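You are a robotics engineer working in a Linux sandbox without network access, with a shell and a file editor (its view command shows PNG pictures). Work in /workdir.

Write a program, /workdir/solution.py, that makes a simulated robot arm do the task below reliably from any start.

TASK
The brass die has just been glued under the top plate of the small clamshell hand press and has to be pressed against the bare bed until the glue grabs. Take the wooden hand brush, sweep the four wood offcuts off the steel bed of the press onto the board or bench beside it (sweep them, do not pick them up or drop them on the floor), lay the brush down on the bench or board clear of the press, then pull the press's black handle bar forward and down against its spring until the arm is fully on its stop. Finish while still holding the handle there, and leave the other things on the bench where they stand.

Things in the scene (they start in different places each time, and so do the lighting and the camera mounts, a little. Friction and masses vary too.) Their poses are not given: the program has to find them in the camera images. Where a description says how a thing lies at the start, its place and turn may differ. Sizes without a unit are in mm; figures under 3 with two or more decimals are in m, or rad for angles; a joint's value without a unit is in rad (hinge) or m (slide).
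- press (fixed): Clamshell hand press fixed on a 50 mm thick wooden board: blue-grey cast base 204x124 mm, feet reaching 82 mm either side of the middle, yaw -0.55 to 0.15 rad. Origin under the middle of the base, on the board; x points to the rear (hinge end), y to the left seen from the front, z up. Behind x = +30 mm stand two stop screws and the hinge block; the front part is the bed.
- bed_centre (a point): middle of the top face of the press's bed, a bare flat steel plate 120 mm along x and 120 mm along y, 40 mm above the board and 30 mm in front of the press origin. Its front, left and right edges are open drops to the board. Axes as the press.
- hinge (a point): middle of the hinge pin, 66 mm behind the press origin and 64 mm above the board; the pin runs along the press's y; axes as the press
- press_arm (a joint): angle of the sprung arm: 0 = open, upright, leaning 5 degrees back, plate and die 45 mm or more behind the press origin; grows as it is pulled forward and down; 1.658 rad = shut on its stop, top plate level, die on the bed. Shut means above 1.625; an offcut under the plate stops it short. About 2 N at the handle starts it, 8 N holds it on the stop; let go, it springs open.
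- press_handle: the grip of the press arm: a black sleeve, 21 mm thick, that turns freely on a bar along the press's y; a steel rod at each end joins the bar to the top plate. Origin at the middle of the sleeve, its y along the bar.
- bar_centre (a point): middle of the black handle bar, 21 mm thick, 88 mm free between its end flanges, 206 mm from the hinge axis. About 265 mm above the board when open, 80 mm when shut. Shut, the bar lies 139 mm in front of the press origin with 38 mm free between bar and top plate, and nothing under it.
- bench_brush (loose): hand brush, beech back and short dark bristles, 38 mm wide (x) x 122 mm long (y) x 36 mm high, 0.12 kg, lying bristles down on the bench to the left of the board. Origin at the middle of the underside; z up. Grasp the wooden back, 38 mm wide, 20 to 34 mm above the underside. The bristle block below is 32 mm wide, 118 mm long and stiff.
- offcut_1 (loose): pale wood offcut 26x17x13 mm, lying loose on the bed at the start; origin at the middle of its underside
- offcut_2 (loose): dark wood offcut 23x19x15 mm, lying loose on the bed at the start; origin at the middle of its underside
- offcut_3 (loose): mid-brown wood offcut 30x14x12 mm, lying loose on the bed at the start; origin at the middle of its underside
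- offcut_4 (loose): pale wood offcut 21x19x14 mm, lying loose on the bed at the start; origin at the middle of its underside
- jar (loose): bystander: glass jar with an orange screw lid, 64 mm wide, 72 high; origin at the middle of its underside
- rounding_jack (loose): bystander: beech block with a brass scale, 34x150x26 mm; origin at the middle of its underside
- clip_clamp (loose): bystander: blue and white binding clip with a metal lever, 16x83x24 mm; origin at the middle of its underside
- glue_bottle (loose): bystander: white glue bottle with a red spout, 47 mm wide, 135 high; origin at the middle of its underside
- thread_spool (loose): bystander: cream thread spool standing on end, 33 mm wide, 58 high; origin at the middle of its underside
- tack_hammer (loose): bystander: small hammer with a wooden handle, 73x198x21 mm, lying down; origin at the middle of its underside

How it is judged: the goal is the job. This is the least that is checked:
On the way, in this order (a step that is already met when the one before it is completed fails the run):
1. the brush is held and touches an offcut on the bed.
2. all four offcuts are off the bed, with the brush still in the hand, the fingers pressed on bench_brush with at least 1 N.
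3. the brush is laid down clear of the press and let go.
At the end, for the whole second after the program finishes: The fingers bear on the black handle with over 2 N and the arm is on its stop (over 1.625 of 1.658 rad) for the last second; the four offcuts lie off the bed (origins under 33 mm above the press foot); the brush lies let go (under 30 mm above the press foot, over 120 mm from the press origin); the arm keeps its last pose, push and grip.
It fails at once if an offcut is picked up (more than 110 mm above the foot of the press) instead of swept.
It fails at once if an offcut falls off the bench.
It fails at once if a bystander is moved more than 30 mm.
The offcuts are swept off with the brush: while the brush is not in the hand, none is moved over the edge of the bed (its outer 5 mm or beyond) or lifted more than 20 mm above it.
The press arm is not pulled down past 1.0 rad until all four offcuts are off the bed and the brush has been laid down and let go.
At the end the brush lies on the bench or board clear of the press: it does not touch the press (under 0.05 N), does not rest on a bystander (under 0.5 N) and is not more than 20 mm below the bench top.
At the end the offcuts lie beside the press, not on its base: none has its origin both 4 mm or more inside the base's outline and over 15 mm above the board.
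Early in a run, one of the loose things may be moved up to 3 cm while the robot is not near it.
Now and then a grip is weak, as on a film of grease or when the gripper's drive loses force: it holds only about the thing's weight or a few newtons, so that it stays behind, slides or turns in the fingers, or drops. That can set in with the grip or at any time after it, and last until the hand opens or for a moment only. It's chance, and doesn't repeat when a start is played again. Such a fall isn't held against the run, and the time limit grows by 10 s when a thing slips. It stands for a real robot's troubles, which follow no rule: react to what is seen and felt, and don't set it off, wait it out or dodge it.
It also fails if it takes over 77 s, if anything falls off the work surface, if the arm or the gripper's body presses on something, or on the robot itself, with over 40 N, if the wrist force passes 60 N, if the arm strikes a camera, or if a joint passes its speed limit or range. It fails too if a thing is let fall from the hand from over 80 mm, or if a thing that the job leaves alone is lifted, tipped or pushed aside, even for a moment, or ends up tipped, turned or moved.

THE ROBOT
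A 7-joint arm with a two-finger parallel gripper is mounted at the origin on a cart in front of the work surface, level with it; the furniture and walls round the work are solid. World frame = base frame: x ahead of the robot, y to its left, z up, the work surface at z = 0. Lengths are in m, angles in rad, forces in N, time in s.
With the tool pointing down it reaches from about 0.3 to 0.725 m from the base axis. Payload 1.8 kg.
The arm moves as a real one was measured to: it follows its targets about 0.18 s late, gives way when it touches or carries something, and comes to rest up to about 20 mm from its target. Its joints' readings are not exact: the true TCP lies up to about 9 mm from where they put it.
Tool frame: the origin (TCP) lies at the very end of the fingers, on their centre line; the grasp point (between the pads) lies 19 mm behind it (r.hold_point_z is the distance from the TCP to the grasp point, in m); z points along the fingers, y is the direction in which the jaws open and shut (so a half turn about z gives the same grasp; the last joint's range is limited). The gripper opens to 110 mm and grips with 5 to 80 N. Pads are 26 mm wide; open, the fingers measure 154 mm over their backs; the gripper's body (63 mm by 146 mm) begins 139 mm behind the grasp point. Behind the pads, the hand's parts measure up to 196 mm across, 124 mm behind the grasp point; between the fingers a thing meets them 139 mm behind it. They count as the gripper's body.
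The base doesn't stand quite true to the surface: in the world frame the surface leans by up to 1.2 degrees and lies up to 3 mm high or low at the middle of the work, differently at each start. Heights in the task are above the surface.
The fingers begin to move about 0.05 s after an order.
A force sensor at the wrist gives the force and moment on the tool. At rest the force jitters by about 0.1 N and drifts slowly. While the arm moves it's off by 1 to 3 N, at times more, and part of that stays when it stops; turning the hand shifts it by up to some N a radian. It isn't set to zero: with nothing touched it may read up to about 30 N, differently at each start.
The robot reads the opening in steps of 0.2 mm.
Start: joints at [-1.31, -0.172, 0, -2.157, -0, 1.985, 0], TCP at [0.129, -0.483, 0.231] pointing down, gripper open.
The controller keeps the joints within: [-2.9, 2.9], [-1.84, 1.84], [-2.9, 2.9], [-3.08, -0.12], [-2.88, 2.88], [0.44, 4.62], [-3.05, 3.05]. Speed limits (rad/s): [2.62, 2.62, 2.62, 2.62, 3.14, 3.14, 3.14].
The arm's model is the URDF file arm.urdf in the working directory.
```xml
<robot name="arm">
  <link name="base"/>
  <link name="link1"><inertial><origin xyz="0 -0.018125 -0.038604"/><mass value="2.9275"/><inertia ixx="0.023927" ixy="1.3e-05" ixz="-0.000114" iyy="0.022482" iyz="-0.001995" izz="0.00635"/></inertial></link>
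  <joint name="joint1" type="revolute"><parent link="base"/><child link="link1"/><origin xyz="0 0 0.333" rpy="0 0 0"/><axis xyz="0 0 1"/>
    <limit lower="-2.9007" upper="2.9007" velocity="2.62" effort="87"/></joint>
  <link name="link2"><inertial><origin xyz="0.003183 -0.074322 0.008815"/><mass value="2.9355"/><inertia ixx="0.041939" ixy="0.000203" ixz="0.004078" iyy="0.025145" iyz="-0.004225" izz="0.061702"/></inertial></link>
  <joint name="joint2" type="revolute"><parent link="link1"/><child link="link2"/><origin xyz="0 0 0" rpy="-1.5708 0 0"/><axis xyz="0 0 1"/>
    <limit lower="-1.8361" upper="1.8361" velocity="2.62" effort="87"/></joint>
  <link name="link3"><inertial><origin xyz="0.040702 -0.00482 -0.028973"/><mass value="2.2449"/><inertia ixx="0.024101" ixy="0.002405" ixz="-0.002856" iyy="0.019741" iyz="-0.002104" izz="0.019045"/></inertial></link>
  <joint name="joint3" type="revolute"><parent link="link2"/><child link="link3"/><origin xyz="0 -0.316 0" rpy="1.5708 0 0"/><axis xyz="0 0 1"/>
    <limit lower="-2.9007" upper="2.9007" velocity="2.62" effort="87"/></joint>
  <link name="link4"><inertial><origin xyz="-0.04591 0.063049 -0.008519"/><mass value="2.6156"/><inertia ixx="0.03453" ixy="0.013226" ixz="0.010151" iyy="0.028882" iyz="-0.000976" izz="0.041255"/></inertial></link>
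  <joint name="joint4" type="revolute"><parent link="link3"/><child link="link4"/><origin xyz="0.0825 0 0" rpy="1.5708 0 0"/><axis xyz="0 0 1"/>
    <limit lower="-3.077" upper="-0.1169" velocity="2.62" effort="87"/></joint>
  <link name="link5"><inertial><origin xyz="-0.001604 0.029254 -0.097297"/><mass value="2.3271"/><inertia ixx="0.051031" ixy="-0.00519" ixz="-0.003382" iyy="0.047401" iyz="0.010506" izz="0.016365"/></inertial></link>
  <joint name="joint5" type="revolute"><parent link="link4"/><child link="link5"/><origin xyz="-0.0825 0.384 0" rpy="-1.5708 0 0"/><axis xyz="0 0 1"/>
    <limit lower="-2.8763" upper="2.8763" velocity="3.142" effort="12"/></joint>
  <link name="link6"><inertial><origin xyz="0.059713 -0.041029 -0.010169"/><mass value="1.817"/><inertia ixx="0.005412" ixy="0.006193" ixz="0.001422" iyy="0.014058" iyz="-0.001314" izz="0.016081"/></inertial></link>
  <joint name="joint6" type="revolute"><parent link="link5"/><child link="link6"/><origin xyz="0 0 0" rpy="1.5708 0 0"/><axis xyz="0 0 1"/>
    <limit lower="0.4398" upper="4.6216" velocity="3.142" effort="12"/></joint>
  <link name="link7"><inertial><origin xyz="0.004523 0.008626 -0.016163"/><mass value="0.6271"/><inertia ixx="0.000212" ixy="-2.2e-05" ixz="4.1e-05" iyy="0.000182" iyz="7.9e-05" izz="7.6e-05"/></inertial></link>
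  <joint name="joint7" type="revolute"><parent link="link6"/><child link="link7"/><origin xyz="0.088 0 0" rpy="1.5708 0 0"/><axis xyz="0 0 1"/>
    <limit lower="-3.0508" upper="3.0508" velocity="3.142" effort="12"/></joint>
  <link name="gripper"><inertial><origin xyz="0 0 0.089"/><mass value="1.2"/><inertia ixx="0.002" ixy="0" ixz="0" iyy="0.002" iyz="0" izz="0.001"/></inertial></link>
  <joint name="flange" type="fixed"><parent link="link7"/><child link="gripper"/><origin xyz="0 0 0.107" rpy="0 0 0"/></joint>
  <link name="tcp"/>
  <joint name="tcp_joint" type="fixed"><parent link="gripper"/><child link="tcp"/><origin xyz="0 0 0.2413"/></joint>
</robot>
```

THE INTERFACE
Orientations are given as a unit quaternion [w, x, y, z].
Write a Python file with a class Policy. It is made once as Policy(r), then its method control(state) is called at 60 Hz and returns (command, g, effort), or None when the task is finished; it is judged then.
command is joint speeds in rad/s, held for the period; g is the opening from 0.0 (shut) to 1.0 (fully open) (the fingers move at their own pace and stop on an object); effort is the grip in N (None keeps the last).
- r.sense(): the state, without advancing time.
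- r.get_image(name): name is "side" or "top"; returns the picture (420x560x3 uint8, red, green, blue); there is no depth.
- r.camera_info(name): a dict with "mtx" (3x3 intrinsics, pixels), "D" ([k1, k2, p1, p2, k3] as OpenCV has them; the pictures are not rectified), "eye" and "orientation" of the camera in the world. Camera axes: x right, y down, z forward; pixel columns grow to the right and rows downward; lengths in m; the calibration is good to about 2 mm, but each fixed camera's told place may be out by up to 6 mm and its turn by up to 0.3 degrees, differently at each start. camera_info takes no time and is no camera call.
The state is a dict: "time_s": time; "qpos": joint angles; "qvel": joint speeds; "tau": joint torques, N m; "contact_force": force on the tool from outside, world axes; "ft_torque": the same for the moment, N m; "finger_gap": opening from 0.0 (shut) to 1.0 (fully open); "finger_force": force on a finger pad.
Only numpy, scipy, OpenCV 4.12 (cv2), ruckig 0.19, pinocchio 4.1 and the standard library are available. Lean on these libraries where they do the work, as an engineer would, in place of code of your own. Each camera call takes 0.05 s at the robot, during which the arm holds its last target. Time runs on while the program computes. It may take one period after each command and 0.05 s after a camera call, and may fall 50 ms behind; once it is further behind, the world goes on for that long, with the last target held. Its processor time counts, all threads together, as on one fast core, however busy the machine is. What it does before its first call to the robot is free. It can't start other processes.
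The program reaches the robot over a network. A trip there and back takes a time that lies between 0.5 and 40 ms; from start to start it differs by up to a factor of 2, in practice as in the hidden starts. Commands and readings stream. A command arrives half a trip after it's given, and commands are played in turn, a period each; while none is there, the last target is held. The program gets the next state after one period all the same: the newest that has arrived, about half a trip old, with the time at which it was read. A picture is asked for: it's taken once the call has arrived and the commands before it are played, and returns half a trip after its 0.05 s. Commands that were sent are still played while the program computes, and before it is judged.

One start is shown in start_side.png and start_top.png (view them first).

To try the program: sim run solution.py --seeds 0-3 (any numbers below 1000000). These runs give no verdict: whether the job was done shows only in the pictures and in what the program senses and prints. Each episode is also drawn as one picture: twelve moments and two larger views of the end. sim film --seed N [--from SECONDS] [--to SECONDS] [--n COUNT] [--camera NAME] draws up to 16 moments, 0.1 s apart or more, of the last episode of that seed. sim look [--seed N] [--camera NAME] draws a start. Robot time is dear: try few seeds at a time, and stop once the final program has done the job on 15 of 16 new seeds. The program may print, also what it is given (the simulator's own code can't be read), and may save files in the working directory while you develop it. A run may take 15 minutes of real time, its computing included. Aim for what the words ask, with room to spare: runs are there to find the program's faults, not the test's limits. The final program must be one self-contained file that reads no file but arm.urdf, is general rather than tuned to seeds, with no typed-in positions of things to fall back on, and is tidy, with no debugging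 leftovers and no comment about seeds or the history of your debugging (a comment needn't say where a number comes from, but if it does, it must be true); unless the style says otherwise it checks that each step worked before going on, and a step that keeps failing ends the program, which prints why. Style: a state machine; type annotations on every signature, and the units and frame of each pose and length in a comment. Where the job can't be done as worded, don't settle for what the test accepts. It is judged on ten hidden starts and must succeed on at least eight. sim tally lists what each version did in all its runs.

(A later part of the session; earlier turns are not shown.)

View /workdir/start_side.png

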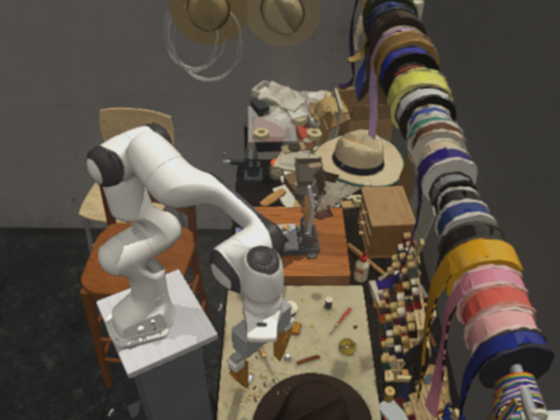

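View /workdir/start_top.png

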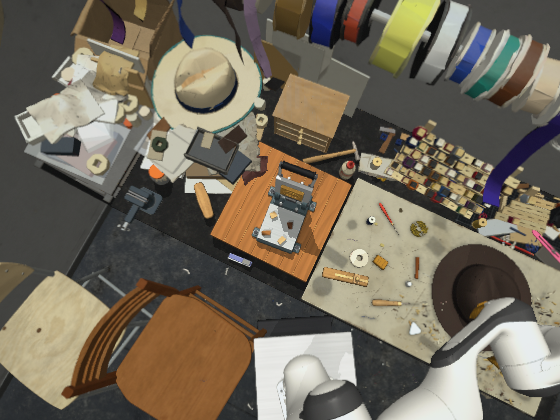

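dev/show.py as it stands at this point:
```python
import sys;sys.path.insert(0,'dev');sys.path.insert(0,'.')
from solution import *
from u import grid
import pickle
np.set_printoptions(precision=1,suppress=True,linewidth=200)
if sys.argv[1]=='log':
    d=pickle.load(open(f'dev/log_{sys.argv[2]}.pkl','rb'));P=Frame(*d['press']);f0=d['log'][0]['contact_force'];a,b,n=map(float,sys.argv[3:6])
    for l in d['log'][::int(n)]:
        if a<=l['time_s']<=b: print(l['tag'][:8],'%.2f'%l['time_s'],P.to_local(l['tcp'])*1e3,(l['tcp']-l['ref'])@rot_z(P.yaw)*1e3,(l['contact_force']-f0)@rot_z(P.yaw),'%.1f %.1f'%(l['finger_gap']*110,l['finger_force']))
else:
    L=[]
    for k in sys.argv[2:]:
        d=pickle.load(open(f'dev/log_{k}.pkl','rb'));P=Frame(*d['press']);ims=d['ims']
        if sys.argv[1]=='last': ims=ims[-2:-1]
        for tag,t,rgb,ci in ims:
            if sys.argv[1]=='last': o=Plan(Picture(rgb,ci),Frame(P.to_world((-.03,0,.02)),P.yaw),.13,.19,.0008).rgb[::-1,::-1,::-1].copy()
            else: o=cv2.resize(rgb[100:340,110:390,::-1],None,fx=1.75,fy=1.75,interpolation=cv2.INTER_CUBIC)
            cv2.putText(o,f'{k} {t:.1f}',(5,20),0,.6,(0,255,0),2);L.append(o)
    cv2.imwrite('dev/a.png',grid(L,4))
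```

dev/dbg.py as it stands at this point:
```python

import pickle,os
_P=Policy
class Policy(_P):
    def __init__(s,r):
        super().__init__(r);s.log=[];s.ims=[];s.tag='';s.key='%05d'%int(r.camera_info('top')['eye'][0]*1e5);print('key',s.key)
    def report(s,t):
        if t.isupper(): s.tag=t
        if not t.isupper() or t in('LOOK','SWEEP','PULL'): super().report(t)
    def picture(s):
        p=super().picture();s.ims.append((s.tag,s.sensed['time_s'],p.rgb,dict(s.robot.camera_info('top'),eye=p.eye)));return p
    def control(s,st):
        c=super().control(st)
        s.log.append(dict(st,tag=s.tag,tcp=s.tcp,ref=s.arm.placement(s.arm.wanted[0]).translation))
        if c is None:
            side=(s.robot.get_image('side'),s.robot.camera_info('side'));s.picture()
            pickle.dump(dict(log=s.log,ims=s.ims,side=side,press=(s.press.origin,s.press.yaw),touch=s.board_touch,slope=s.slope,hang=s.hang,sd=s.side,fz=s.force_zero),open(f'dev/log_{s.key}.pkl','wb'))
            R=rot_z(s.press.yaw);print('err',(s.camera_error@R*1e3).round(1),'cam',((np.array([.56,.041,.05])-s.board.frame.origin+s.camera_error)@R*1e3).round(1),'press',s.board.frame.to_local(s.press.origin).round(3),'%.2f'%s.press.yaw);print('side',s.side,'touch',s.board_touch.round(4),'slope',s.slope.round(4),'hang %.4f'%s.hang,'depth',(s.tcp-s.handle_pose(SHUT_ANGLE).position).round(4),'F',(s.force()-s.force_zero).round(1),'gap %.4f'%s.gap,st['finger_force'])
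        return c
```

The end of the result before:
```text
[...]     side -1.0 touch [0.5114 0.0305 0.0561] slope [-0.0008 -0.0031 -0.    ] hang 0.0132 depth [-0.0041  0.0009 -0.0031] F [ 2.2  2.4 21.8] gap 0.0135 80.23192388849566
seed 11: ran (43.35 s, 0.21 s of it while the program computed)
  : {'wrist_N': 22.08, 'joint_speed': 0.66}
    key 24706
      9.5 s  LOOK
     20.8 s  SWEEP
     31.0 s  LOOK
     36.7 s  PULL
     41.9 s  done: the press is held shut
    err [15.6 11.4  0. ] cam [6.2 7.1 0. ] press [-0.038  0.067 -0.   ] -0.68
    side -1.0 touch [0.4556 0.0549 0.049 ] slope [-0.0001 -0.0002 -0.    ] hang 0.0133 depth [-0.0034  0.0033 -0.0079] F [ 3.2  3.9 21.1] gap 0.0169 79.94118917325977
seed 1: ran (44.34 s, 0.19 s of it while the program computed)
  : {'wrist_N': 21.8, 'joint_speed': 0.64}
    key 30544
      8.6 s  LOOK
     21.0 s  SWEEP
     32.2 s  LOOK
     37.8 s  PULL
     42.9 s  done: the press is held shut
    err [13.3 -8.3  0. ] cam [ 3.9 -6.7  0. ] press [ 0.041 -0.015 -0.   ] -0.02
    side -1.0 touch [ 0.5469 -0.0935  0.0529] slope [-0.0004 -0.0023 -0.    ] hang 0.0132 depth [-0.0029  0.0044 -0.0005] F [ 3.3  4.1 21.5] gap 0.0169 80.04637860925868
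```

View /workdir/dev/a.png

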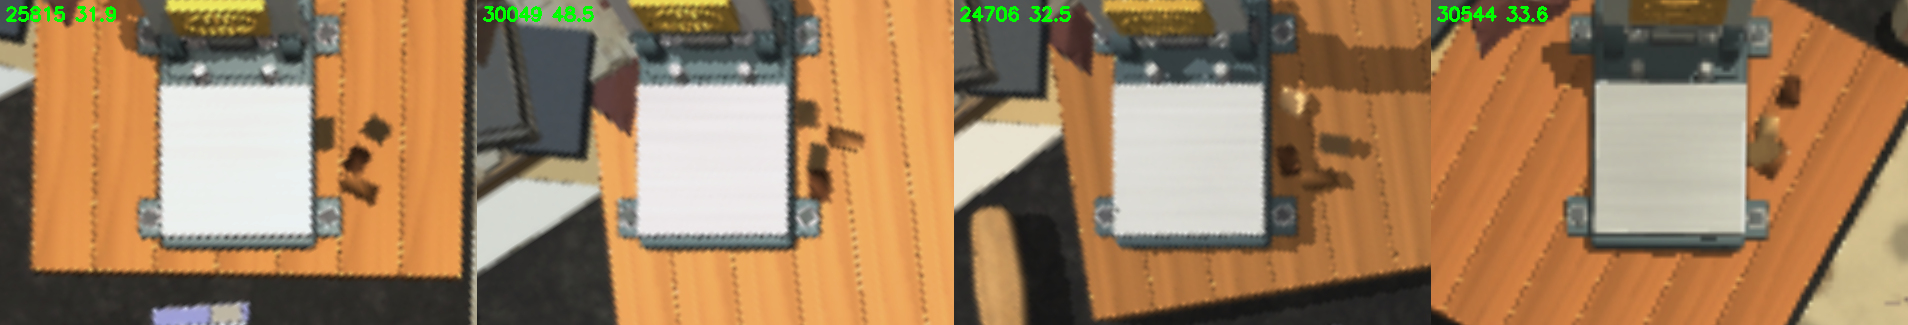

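```bash
cd /workdir; python3 dev/show.py log 30049 20.6 24 5; python3 dev/show.py log 25815 3 9 10;  python3 dev/show.py log 30049 31 44 20
python3 - <<'E'
s=open('dev/dbg.py').read()
s=s.replace("    def control(s,st):","""    def lay_brush(s):
        if os.path.exists('dev/SIDE'):
            yield from s.wait(.2);s.extra=(s.robot.get_image('side'),s.robot.camera_info('side'),s.tcp)
        return (yield from super().lay_brush())
    def control(s,st):""").replace("dict(log=s.log,","dict(extra=getattr(s,'extra',None),log=s.log,")
open('dev/dbg.py','w').write(s)
E
```

```text
GRASP_BR 20.62 [-191.7  224.6  -32. ] [-0.1 -0.2  0.1] [ 0.9  0.3 -0.1] 60.9 0.0
GRASP_BR 20.70 [-191.6  224.7  -31.9] [ 0.  -0.   0.2] [ 0.5 -0.4  1.2] 35.0 60.1
GRASP_BR 20.78 [-191.6  224.7  -31.9] [-0.  -0.   0.2] [0.7 0.5 0.4] 34.7 60.0
GRASP_BR 20.87 [-191.6  224.7  -31.9] [ 0.  -0.1  0.2] [0.9 0.5 0.4] 34.7 60.0
GRASP_BR 20.95 [-191.6  224.7  -31.9] [ 0.  -0.   0.2] [ 0.6  0.6 -0.4] 37.0 6.2
GRASP_BR 21.03 [-191.6  224.7  -31.9] [ 0.  -0.   0.2] [ 0.5  0.6 -0.2] 37.3 4.0
GRASP_BR 21.12 [-191.6  224.7  -31.9] [ 0.  -0.   0.2] [ 0.6  0.6 -0.2] 37.3 3.9
GRASP_BR 21.20 [-191.6  224.7  -31.9] [ 0.  -0.   0.2] [ 0.6  0.6 -0.2] 37.3 3.9
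GRASP_BR 21.28 [-191.6  224.7  -31.9] [ 0.  -0.   0.2] [0.5 0.6 0.1] 45.5 0.0
GRASP_BR 21.37 [-191.6  224.7  -31.9] [ 0.  -0.   0.2] [0.5 0.6 0.2] 52.6 0.0
GRASP_BR 21.45 [-191.6  224.7  -31.9] [ 0.  -0.   0.2] [0.6 0.5 0.1] 39.6 0.0
GRASP_BR 21.53 [-191.6  224.7  -31.9] [ 0.  -0.1  0.2] [0.6 0.3 0.2] 32.5 60.0
GRASP_BR 21.62 [-191.6  224.7  -31.9] [ 0.  -0.1  0.2] [0.5 0.4 0.1] 32.5 60.0
GRASP_BR 21.70 [-191.6  224.7  -31.9] [ 0.  -0.   0.2] [0.5 0.3 0.2] 32.5 60.0
GATHER 21.78 [-191.6  224.7  -31.9] [ 0.  -0.   0.2] [0.5 0.4 0.2] 32.5 60.0
GATHER 21.87 [-191.6  224.7  -31.9] [ 0.  -0.  -0.3] [ 0.4  0.4 -0.2] 32.5 60.0
GATHER 21.95 [-191.7  224.5  -31. ] [-0.1 -0.2 -2.6] [ 0.2  0.1 -1.5] 33.8 33.5
GATHER 22.03 [-191.7  224.2  -26.6] [-0.1 -0.5 -5.3] [ 0.5  2.1 -2.5] 36.6 8.9
GATHER 22.12 [-191.7  224.4  -16.8] [-0.1 -0.4 -6.9] [-0.1  0.1 -3.4] 32.5 60.0
GATHER 22.20 [-191.5  224.9   -1.5] [ 0.1  0.1 -6.4] [ 1.5  1.8 -3.4] 32.5 60.0
GATHER 22.28 [-191.4  225.2   17.6] [ 0.2  0.5 -4.4] [ 2.3  0.6 -3.7] 32.5 60.0
GATHER 22.37 [-191.4  225.2   37.8] [ 0.2  0.4 -2. ] [ 2.9  2.5 -2.2] 32.5 60.0
GATHER 22.45 [-191.5  224.8   56.2] [ 0.1  0.1 -0.2] [-0.   1.9 -1.6] 32.5 60.0
GATHER 22.53 [-191.7  224.3   70.8] [-0.1 -0.4  0.5] [ 0.7  1.5 -0.7] 32.5 60.0
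GATHER 22.62 [-191.8  224.    80.3] [-0.2 -0.7 -0.1] [ 0.9  1.3 -0. ] 32.5 60.0
GATHER 22.70 [-191.8  224.    85.1] [-0.2 -0.8 -1.2] [1.1 0.1 0.1] 32.5 60.0
RECOVER_ 22.78 [-191.9  224.    86.4] [-0.3 -0.8 -2.2] [ 0.5  0.3 -0.6] 32.5 60.0
RECOVER_ 22.87 [-191.8  223.9   86.3] [-0.2 -0.8 -2.4] [ 0.8  0.3 -1. ] 32.5 60.0
RECOVER_ 22.95 [-191.8  224.    86.4] [-0.2 -0.8 -2.3] [ 1.   0.6 -1.3] 32.5 60.0
RECOVER_ 23.03 [-191.8  224.    86.5] [-0.2 -0.7 -2.3] [ 0.9  0.5 -1.1] 32.5 60.0
LAY_BRUS 23.12 [-191.8  224.2   86.6] [-0.2 -0.6 -2.1] [ 0.8  0.2 -1.2] 32.5 60.0
LAY_BRUS 23.20 [-191.7  224.3   86.8] [-0.1 -0.5 -1.8] [ 0.8  0.5 -0.9] 32.5 60.0
LAY_BRUS 23.28 [-191.8  224.1   86.3] [-0.2 -0.6  0.1] [0.8 0.6 0.1] 32.5 60.0
LAY_BRUS 23.37 [-191.9  223.8   82.8] [-0.3 -0.9  3.1] [0.8 0.5 0.4] 32.5 60.0
LAY_BRUS 23.45 [-191.7  224.3   73.8] [-0.1 -0.5  5. ] [0.8 0.8 0.7] 32.5 60.0
LAY_BRUS 23.53 [-191.6  224.8   59.2] [0.1 0.1 4.6] [ 0.1  0.8 -0.9] 32.5 60.0
LAY_BRUS 23.62 [-191.6  224.6   41.5] [ 0.  -0.   2.3] [ 0.7  0.2 -2. ] 32.5 60.0
LAY_BRUS 23.70 [-191.8  224.2   24.3] [-0.1 -0.5 -0.5] [ 1.   0.4 -1.7] 32.5 60.0
LAY_BRUS 23.78 [-191.8  224.    11. ] [-0.2 -0.6 -2.3] [ 1.7  0.1 -2.4] 32.5 60.0
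LAY_BRUS 23.87 [-191.7  224.3    3.7] [-0.1 -0.3 -2.5] [ 1.   0.4 -2.4] 32.5 60.0
LAY_BRUS 23.95 [-191.5  224.8    2.3] [ 0.1  0.2 -1.1] [ 0.9 -0.2 -1.7] 32.5 60.0
FEEL_PRE 3.01 [ -42.  -111.6   23.7] [3.2 0.  2.7] [ 0.9 -0.7  0.7] 0.5 0.0
FEEL_PRE 3.17 [ -45.6 -113.6   16.7] [-0.4 -1.9  1.8] [ 0.9 -1.6  1.2] 0.5 0.0
FEEL_PRE 3.34 [ -45.2 -113.4    7.2] [-0.  -1.7  0.6] [-0.5 -0.8  0.3] 0.5 0.0
FEEL_PRE 3.51 [ -44.5 -112.8    0.2] [ 0.1  0.1 -0.1] [-4.7 -3.6 17.9] 0.5 10.2
FEEL_PRE 3.67 [ -44.3 -112.6    2.3] [ 0.5 -0.2  0.8] [-0.3  0.  -0.8] 0.5 0.0
FEEL_PRE 3.84 [ -44.5 -112.3    5.9] [ 1.4 -0.6  1.6] [ 0.7 -1.1  0.1] 0.5 0.0
FEEL_PRE 4.01 [ -55.8 -112.6    4.5] [ 2.6 -0.9  0.2] [ 2.2  0.3 -0.4] 0.5 0.0
FEEL_PRE 4.17 [ -78.7 -112.1    3.8] [-0.2 -0.4 -0.5] [-0.5 -1.   0.3] 0.5 0.0
FEEL_PRE 4.34 [ -89.1 -112.1    5.2] [-2.9 -0.4  1. ] [-0.7 -0.5  0.8] 0.5 0.0
FEEL_PRE 4.51 [ -88.  -112.     5.2] [-1.8 -0.3  0.9] [-0.2 -0.4  0.4] 0.5 0.0
FEEL_PRE 4.67 [ -87.9 -111.9    3.8] [-1.7 -1.3 -0.5] [ 0.3 -0.6 -0.1] 0.5 0.0
FEEL_PRE 4.84 [ -86.2 -108.2    3.8] [-0.  -2.8 -0.4] [-0.8 -0.8 -0.3] 0.5 0.0
FEEL_PRE 5.01 [-86.  -99.9   4.4] [ 0.2 -1.3  0.1] [-0.5 -0.4 -0.3] 0.5 0.0
FEEL_PRE 5.17 [-86.7 -92.8   4.2] [-0.5 -0.8 -0.1] [ 0.5 -0.5  0.6] 0.5 0.0
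FEEL_PRE 5.34 [-86.4 -88.1   3.7] [ 0.  -0.1 -0.2] [-0.9 -6.9  4.9] 0.5 4.5
FEEL_PRE 5.51 [-86.1 -90.    4.4] [ 0.4  0.5 -0.4] [-0.2 -0.1 -0.5] 0.5 0.0
FEEL_PRE 5.67 [ -84.4 -101.3    9.6] [ 1.9  3.2 -0.1] [ 0.6 -1.3 -0.6] 0.5 0.0
FEEL_PRE 5.84 [ -86.1 -112.9   13.3] [ 2.4 -1.6  0.9] [ 0.8 -1.9  1.4] 0.5 0.0
FEEL_PRE 6.01 [-100.6 -109.5   13.5] [ 4.6 -1.  -0.1] [ 1.6 -1.6 -0.2] 0.5 0.0
FEEL_PRE 6.17 [-127.6 -103.5   14.7] [ 1.9  0.7 -0.6] [ 0.7 -0.7  0.1] 0.5 0.0
FEEL_PRE 6.34 [-144.2 -100.3   16.7] [-1.  -0.6  0.5] [-1.2 -1.6 -0.2] 0.5 0.0
FEEL_PRE 6.51 [-144.2  -88.1   17. ] [ 0.  -5.4  0.7] [ 1.8 -1.9 -0.7] 0.5 0.0
FEEL_PRE 6.67 [-142.9  -60.7   16.2] [ 1.3 -2.6 -0. ] [1.  0.7 0.9] 0.5 0.0
FEEL_PRE 6.84 [-144.4  -42.6   15. ] [-0.2  2.  -1.3] [ 0.3  1.  -1. ] 0.5 0.0
FEEL_PRE 7.01 [-144.4  -42.5   15.2] [-0.2  1.2 -1.1] [-0.  -0.4 -0.4] 0.5 0.0
FEEL_PRE 7.17 [-143.4  -43.3   16.7] [-0.   0.4  0.4] [-0.8 -0.7  0. ] 0.5 0.0
FEEL_PRE 7.34 [-140.4  -45.1   15.9] [-1.9 -1.4 -0.4] [-1.  -1.   0.3] 0.5 0.0
FEEL_PRE 7.51 [-133.1  -45.1   15.9] [-1.2 -1.4 -0.3] [ 0.2 -0.2  0.1] 0.5 0.0
FEEL_PRE 7.67 [-125.7  -44.2   16.3] [-0.5 -0.5 -0. ] [-0.4 -0.7 -0.4] 0.5 0.0
FEEL_PRE 7.84 [-119.3  -44.1   16.1] [-0.8 -0.4 -0.2] [-0.2 -1.1 -0.5] 0.5 0.0
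FEEL_PRE 8.01 [-114.1  -44.3   15.7] [-2.2 -0.6 -0.6] [-3.9 -0.7  1.4] 0.5 2.1
FEEL_PRE 8.18 [-114.4  -44.3   14.5] [-0.1 -0.2 -1.7] [-0.3 -0.4 -0.9] 0.5 0.0
FEEL_PRE 8.34 [-115.9  -43.2   25.4] [ 3.3  0.9 -2.9] [ 0.1  0.3 -1.4] 0.5 0.0
FEEL_PRE 8.51 [-126.4  -43.4   50.2] [ 2.   0.5 -1. ] [-0.7 -0.7  0.4] 0.5 0.0
FEEL_PRE 8.68 [-136.2  -44.    69.5] [-1.  -0.2  1.7] [-0.1  0.   0.9] 0.5 0.0
LOOK 8.84 [-137.9  -44.6   71.2] [-1.7 -0.9  0.9] [ 0.2 -0.5  0.4] 9.5 0.0
GRASP_BR 31.09 [-191.8  223.5  -30.6] [0.2 0.1 1. ] [ 0.9  0.7 -0.4] 70.0 0.0
GRASP_BR 31.43 [-191.6  223.9  -45.9] [ 0.   0.1 -0.2] [ 0.1 -1.4  8.8] 70.0 5.2
GRASP_BR 31.76 [-191.4  224.5  -33. ] [0.1 0.5 0.1] [0.1 0.4 1.4] 70.0 0.0
GRASP_BR 32.09 [-191.6  223.9  -32.5] [-0.1 -0.1  0.2] [ 0.9  1.  -0.5] 32.9 60.1
GATHER 32.42 [-191.6  223.9  -32.5] [-0.1 -0.1  0.1] [ 0.6 -0.1 -0.7] 32.5 60.0
GATHER 32.76 [-191.6  223.9  -12.2] [-0.1 -0.1 -7.1] [ 0.2  1.4 -1.5] 32.5 60.0
GATHER 33.09 [-191.6  223.9   62. ] [-0.1 -0.1  0.2] [-0.3 -0.6  0.7] 32.5 60.0
GATHER 33.42 [-188.4  215.1   86.4] [-1.8  3.1 -2.3] [ 1.2  2.  -0.8] 32.5 60.0
GATHER 33.76 [-159.3  150.7   88.5] [ 0.6  4.2 -0.2] [1.1 3.7 0.5] 32.5 60.0
GATHER 34.09 [-125.2   59.4   89.2] [-1.5  1.4  0.4] [ 1.3  0.2 -3.5] 32.5 60.0
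GATHER 34.42 [-104.5    9.1   88.7] [-0.9  0.2 -0.1] [ 1.  -1.2 -2.3] 32.5 60.0
GATHER 34.76 [-103.1    5.4   89.2] [-1.1  0.4  0.4] [ 1.2  1.4 -1.2] 32.5 60.0
GATHER 35.09 [-102.6    6.    77.4] [-0.6  1.   1.1] [ 1.9  1.  -0.7] 32.5 60.0
GATHER 35.42 [-102.7    5.9   61.3] [-0.7  0.9 -0.6] [ 1.2  1.2 -1.7] 32.5 60.0
GATHER 35.76 [-102.2    5.6   61.5] [-0.6  0.6 -0.4] [ 0.6  1.8 -1. ] 32.5 60.0
GATHER 36.09 [-88.5   4.4  62.4] [-0.2 -0.6  0.5] [ 0.3  1.6 -0.9] 32.5 60.0
GATHER 36.42 [-75.8   5.5  61.4] [ 0.4  0.5 -0.4] [ 1.7  1.1 -1. ] 32.5 60.0
GATHER 36.76 [-77.7   5.3  63.6] [ 2.2  0.3 -0.7] [ 1.9  1.6 -1.2] 32.5 60.0
SWEEP 37.09 [-80.6   4.5  73.6] [ 0.4 -0.5 -3.1] [ 2.4  1.8 -3.5] 32.5 60.0
SWEEP 37.42 [-79.9   5.3  90.3] [-0.3 -1.6  1.6] [ 0.7  1.9 -0.9] 32.5 60.0
SWEEP 37.76 [-68.5  21.1  87.7] [-0.1 -2.1 -1. ] [ 2.9  2.5 -0.4] 32.5 60.0
SWEEP 38.09 [-50.1  49.2  89.3] [-0.5 -1.2  0.5] [ 1.8 -0.3  0.1] 32.5 60.0
SWEEP 38.42 [-35.3  70.5  88. ] [ 0.  -0.7 -0.7] [ 1.1  1.6 -0.8] 32.5 60.0
SWEEP 38.76 [-31.9  75.6  88.6] [ 0.1 -0.4 -0.1] [ 0.3 -0.1 -1.4] 32.5 60.0
SWEEP 39.09 [-32.3  75.2  86.5] [-0.3 -0.8  1.8] [ 1.   0.7 -0.3] 32.5 60.0
SWEEP 39.42 [-32.1  75.4  65.2] [-0.1 -0.6 -0.5] [-0.7 -1.5  2.8] 32.5 61.4
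SWEEP 39.76 [-32.2  75.3  65.5] [-0.1  0.8  1.2] [0.3 0.5 0.3] 32.5 61.0
SWEEP 40.09 [-33.   56.7  62.2] [-0.9  1.6 -1.8] [ 0.1  0.3 -1.1] 32.5 60.0
SWEEP 40.42 [-32.3  33.   64.1] [-0.2  1.3  0.5] [ 0.5  0.4 -0.6] 32.5 60.0
SWEEP 40.76 [-32.5   9.7  62.9] [-0.5  1.3 -0.3] [ 0.8  0.9 -1. ] 32.5 60.0
SWEEP 41.09 [-32.2 -13.7  63. ] [-0.2  1.2  0.2] [-0.6  0.6 -1.8] 32.5 60.0
SWEEP 41.42 [-32.2 -37.1  62.6] [-0.2  1.2  0.2] [ 1.  -0.  -0.7] 32.5 60.0
SWEEP 41.76 [-32.4 -56.4  62.2] [-0.4 -0.7  0.1] [ 0.4 -0.2 -0.8] 32.5 60.0
LAY_BRUS 42.09 [-31.6 -55.9  66.2] [ 0.4  0.1 -3. ] [ 1.4 -0.4 -3.8] 32.5 60.0
LAY_BRUS 42.42 [-32.6 -54.3  91.2] [ 1.1 -1.6  2.5] [ 1.3 -0.3 -0.8] 32.5 60.0
LAY_BRUS 42.76 [-55.5  -9.8  87. ] [ 0.9 -2.6 -1.6] [ 1.3  0.7 -1.1] 32.5 60.0
LAY_BRUS 43.09 [-83.9  49.2  89.2] [ 0.9 -0.4  0.6] [ 0.2  2.2 -0.9] 32.5 60.0
LAY_BRUS 43.42 [-103.8   82.1   85.4] [ 2.6 -4.3 -0.3] [ 0.8 -1.8 -0.4] 32.5 60.0
LAY_BRUS 43.76 [-148.3  154.    78.5] [ 1.3 -2.5  0.7] [ 3.2  2.2 -3.1] 32.5 60.0
```

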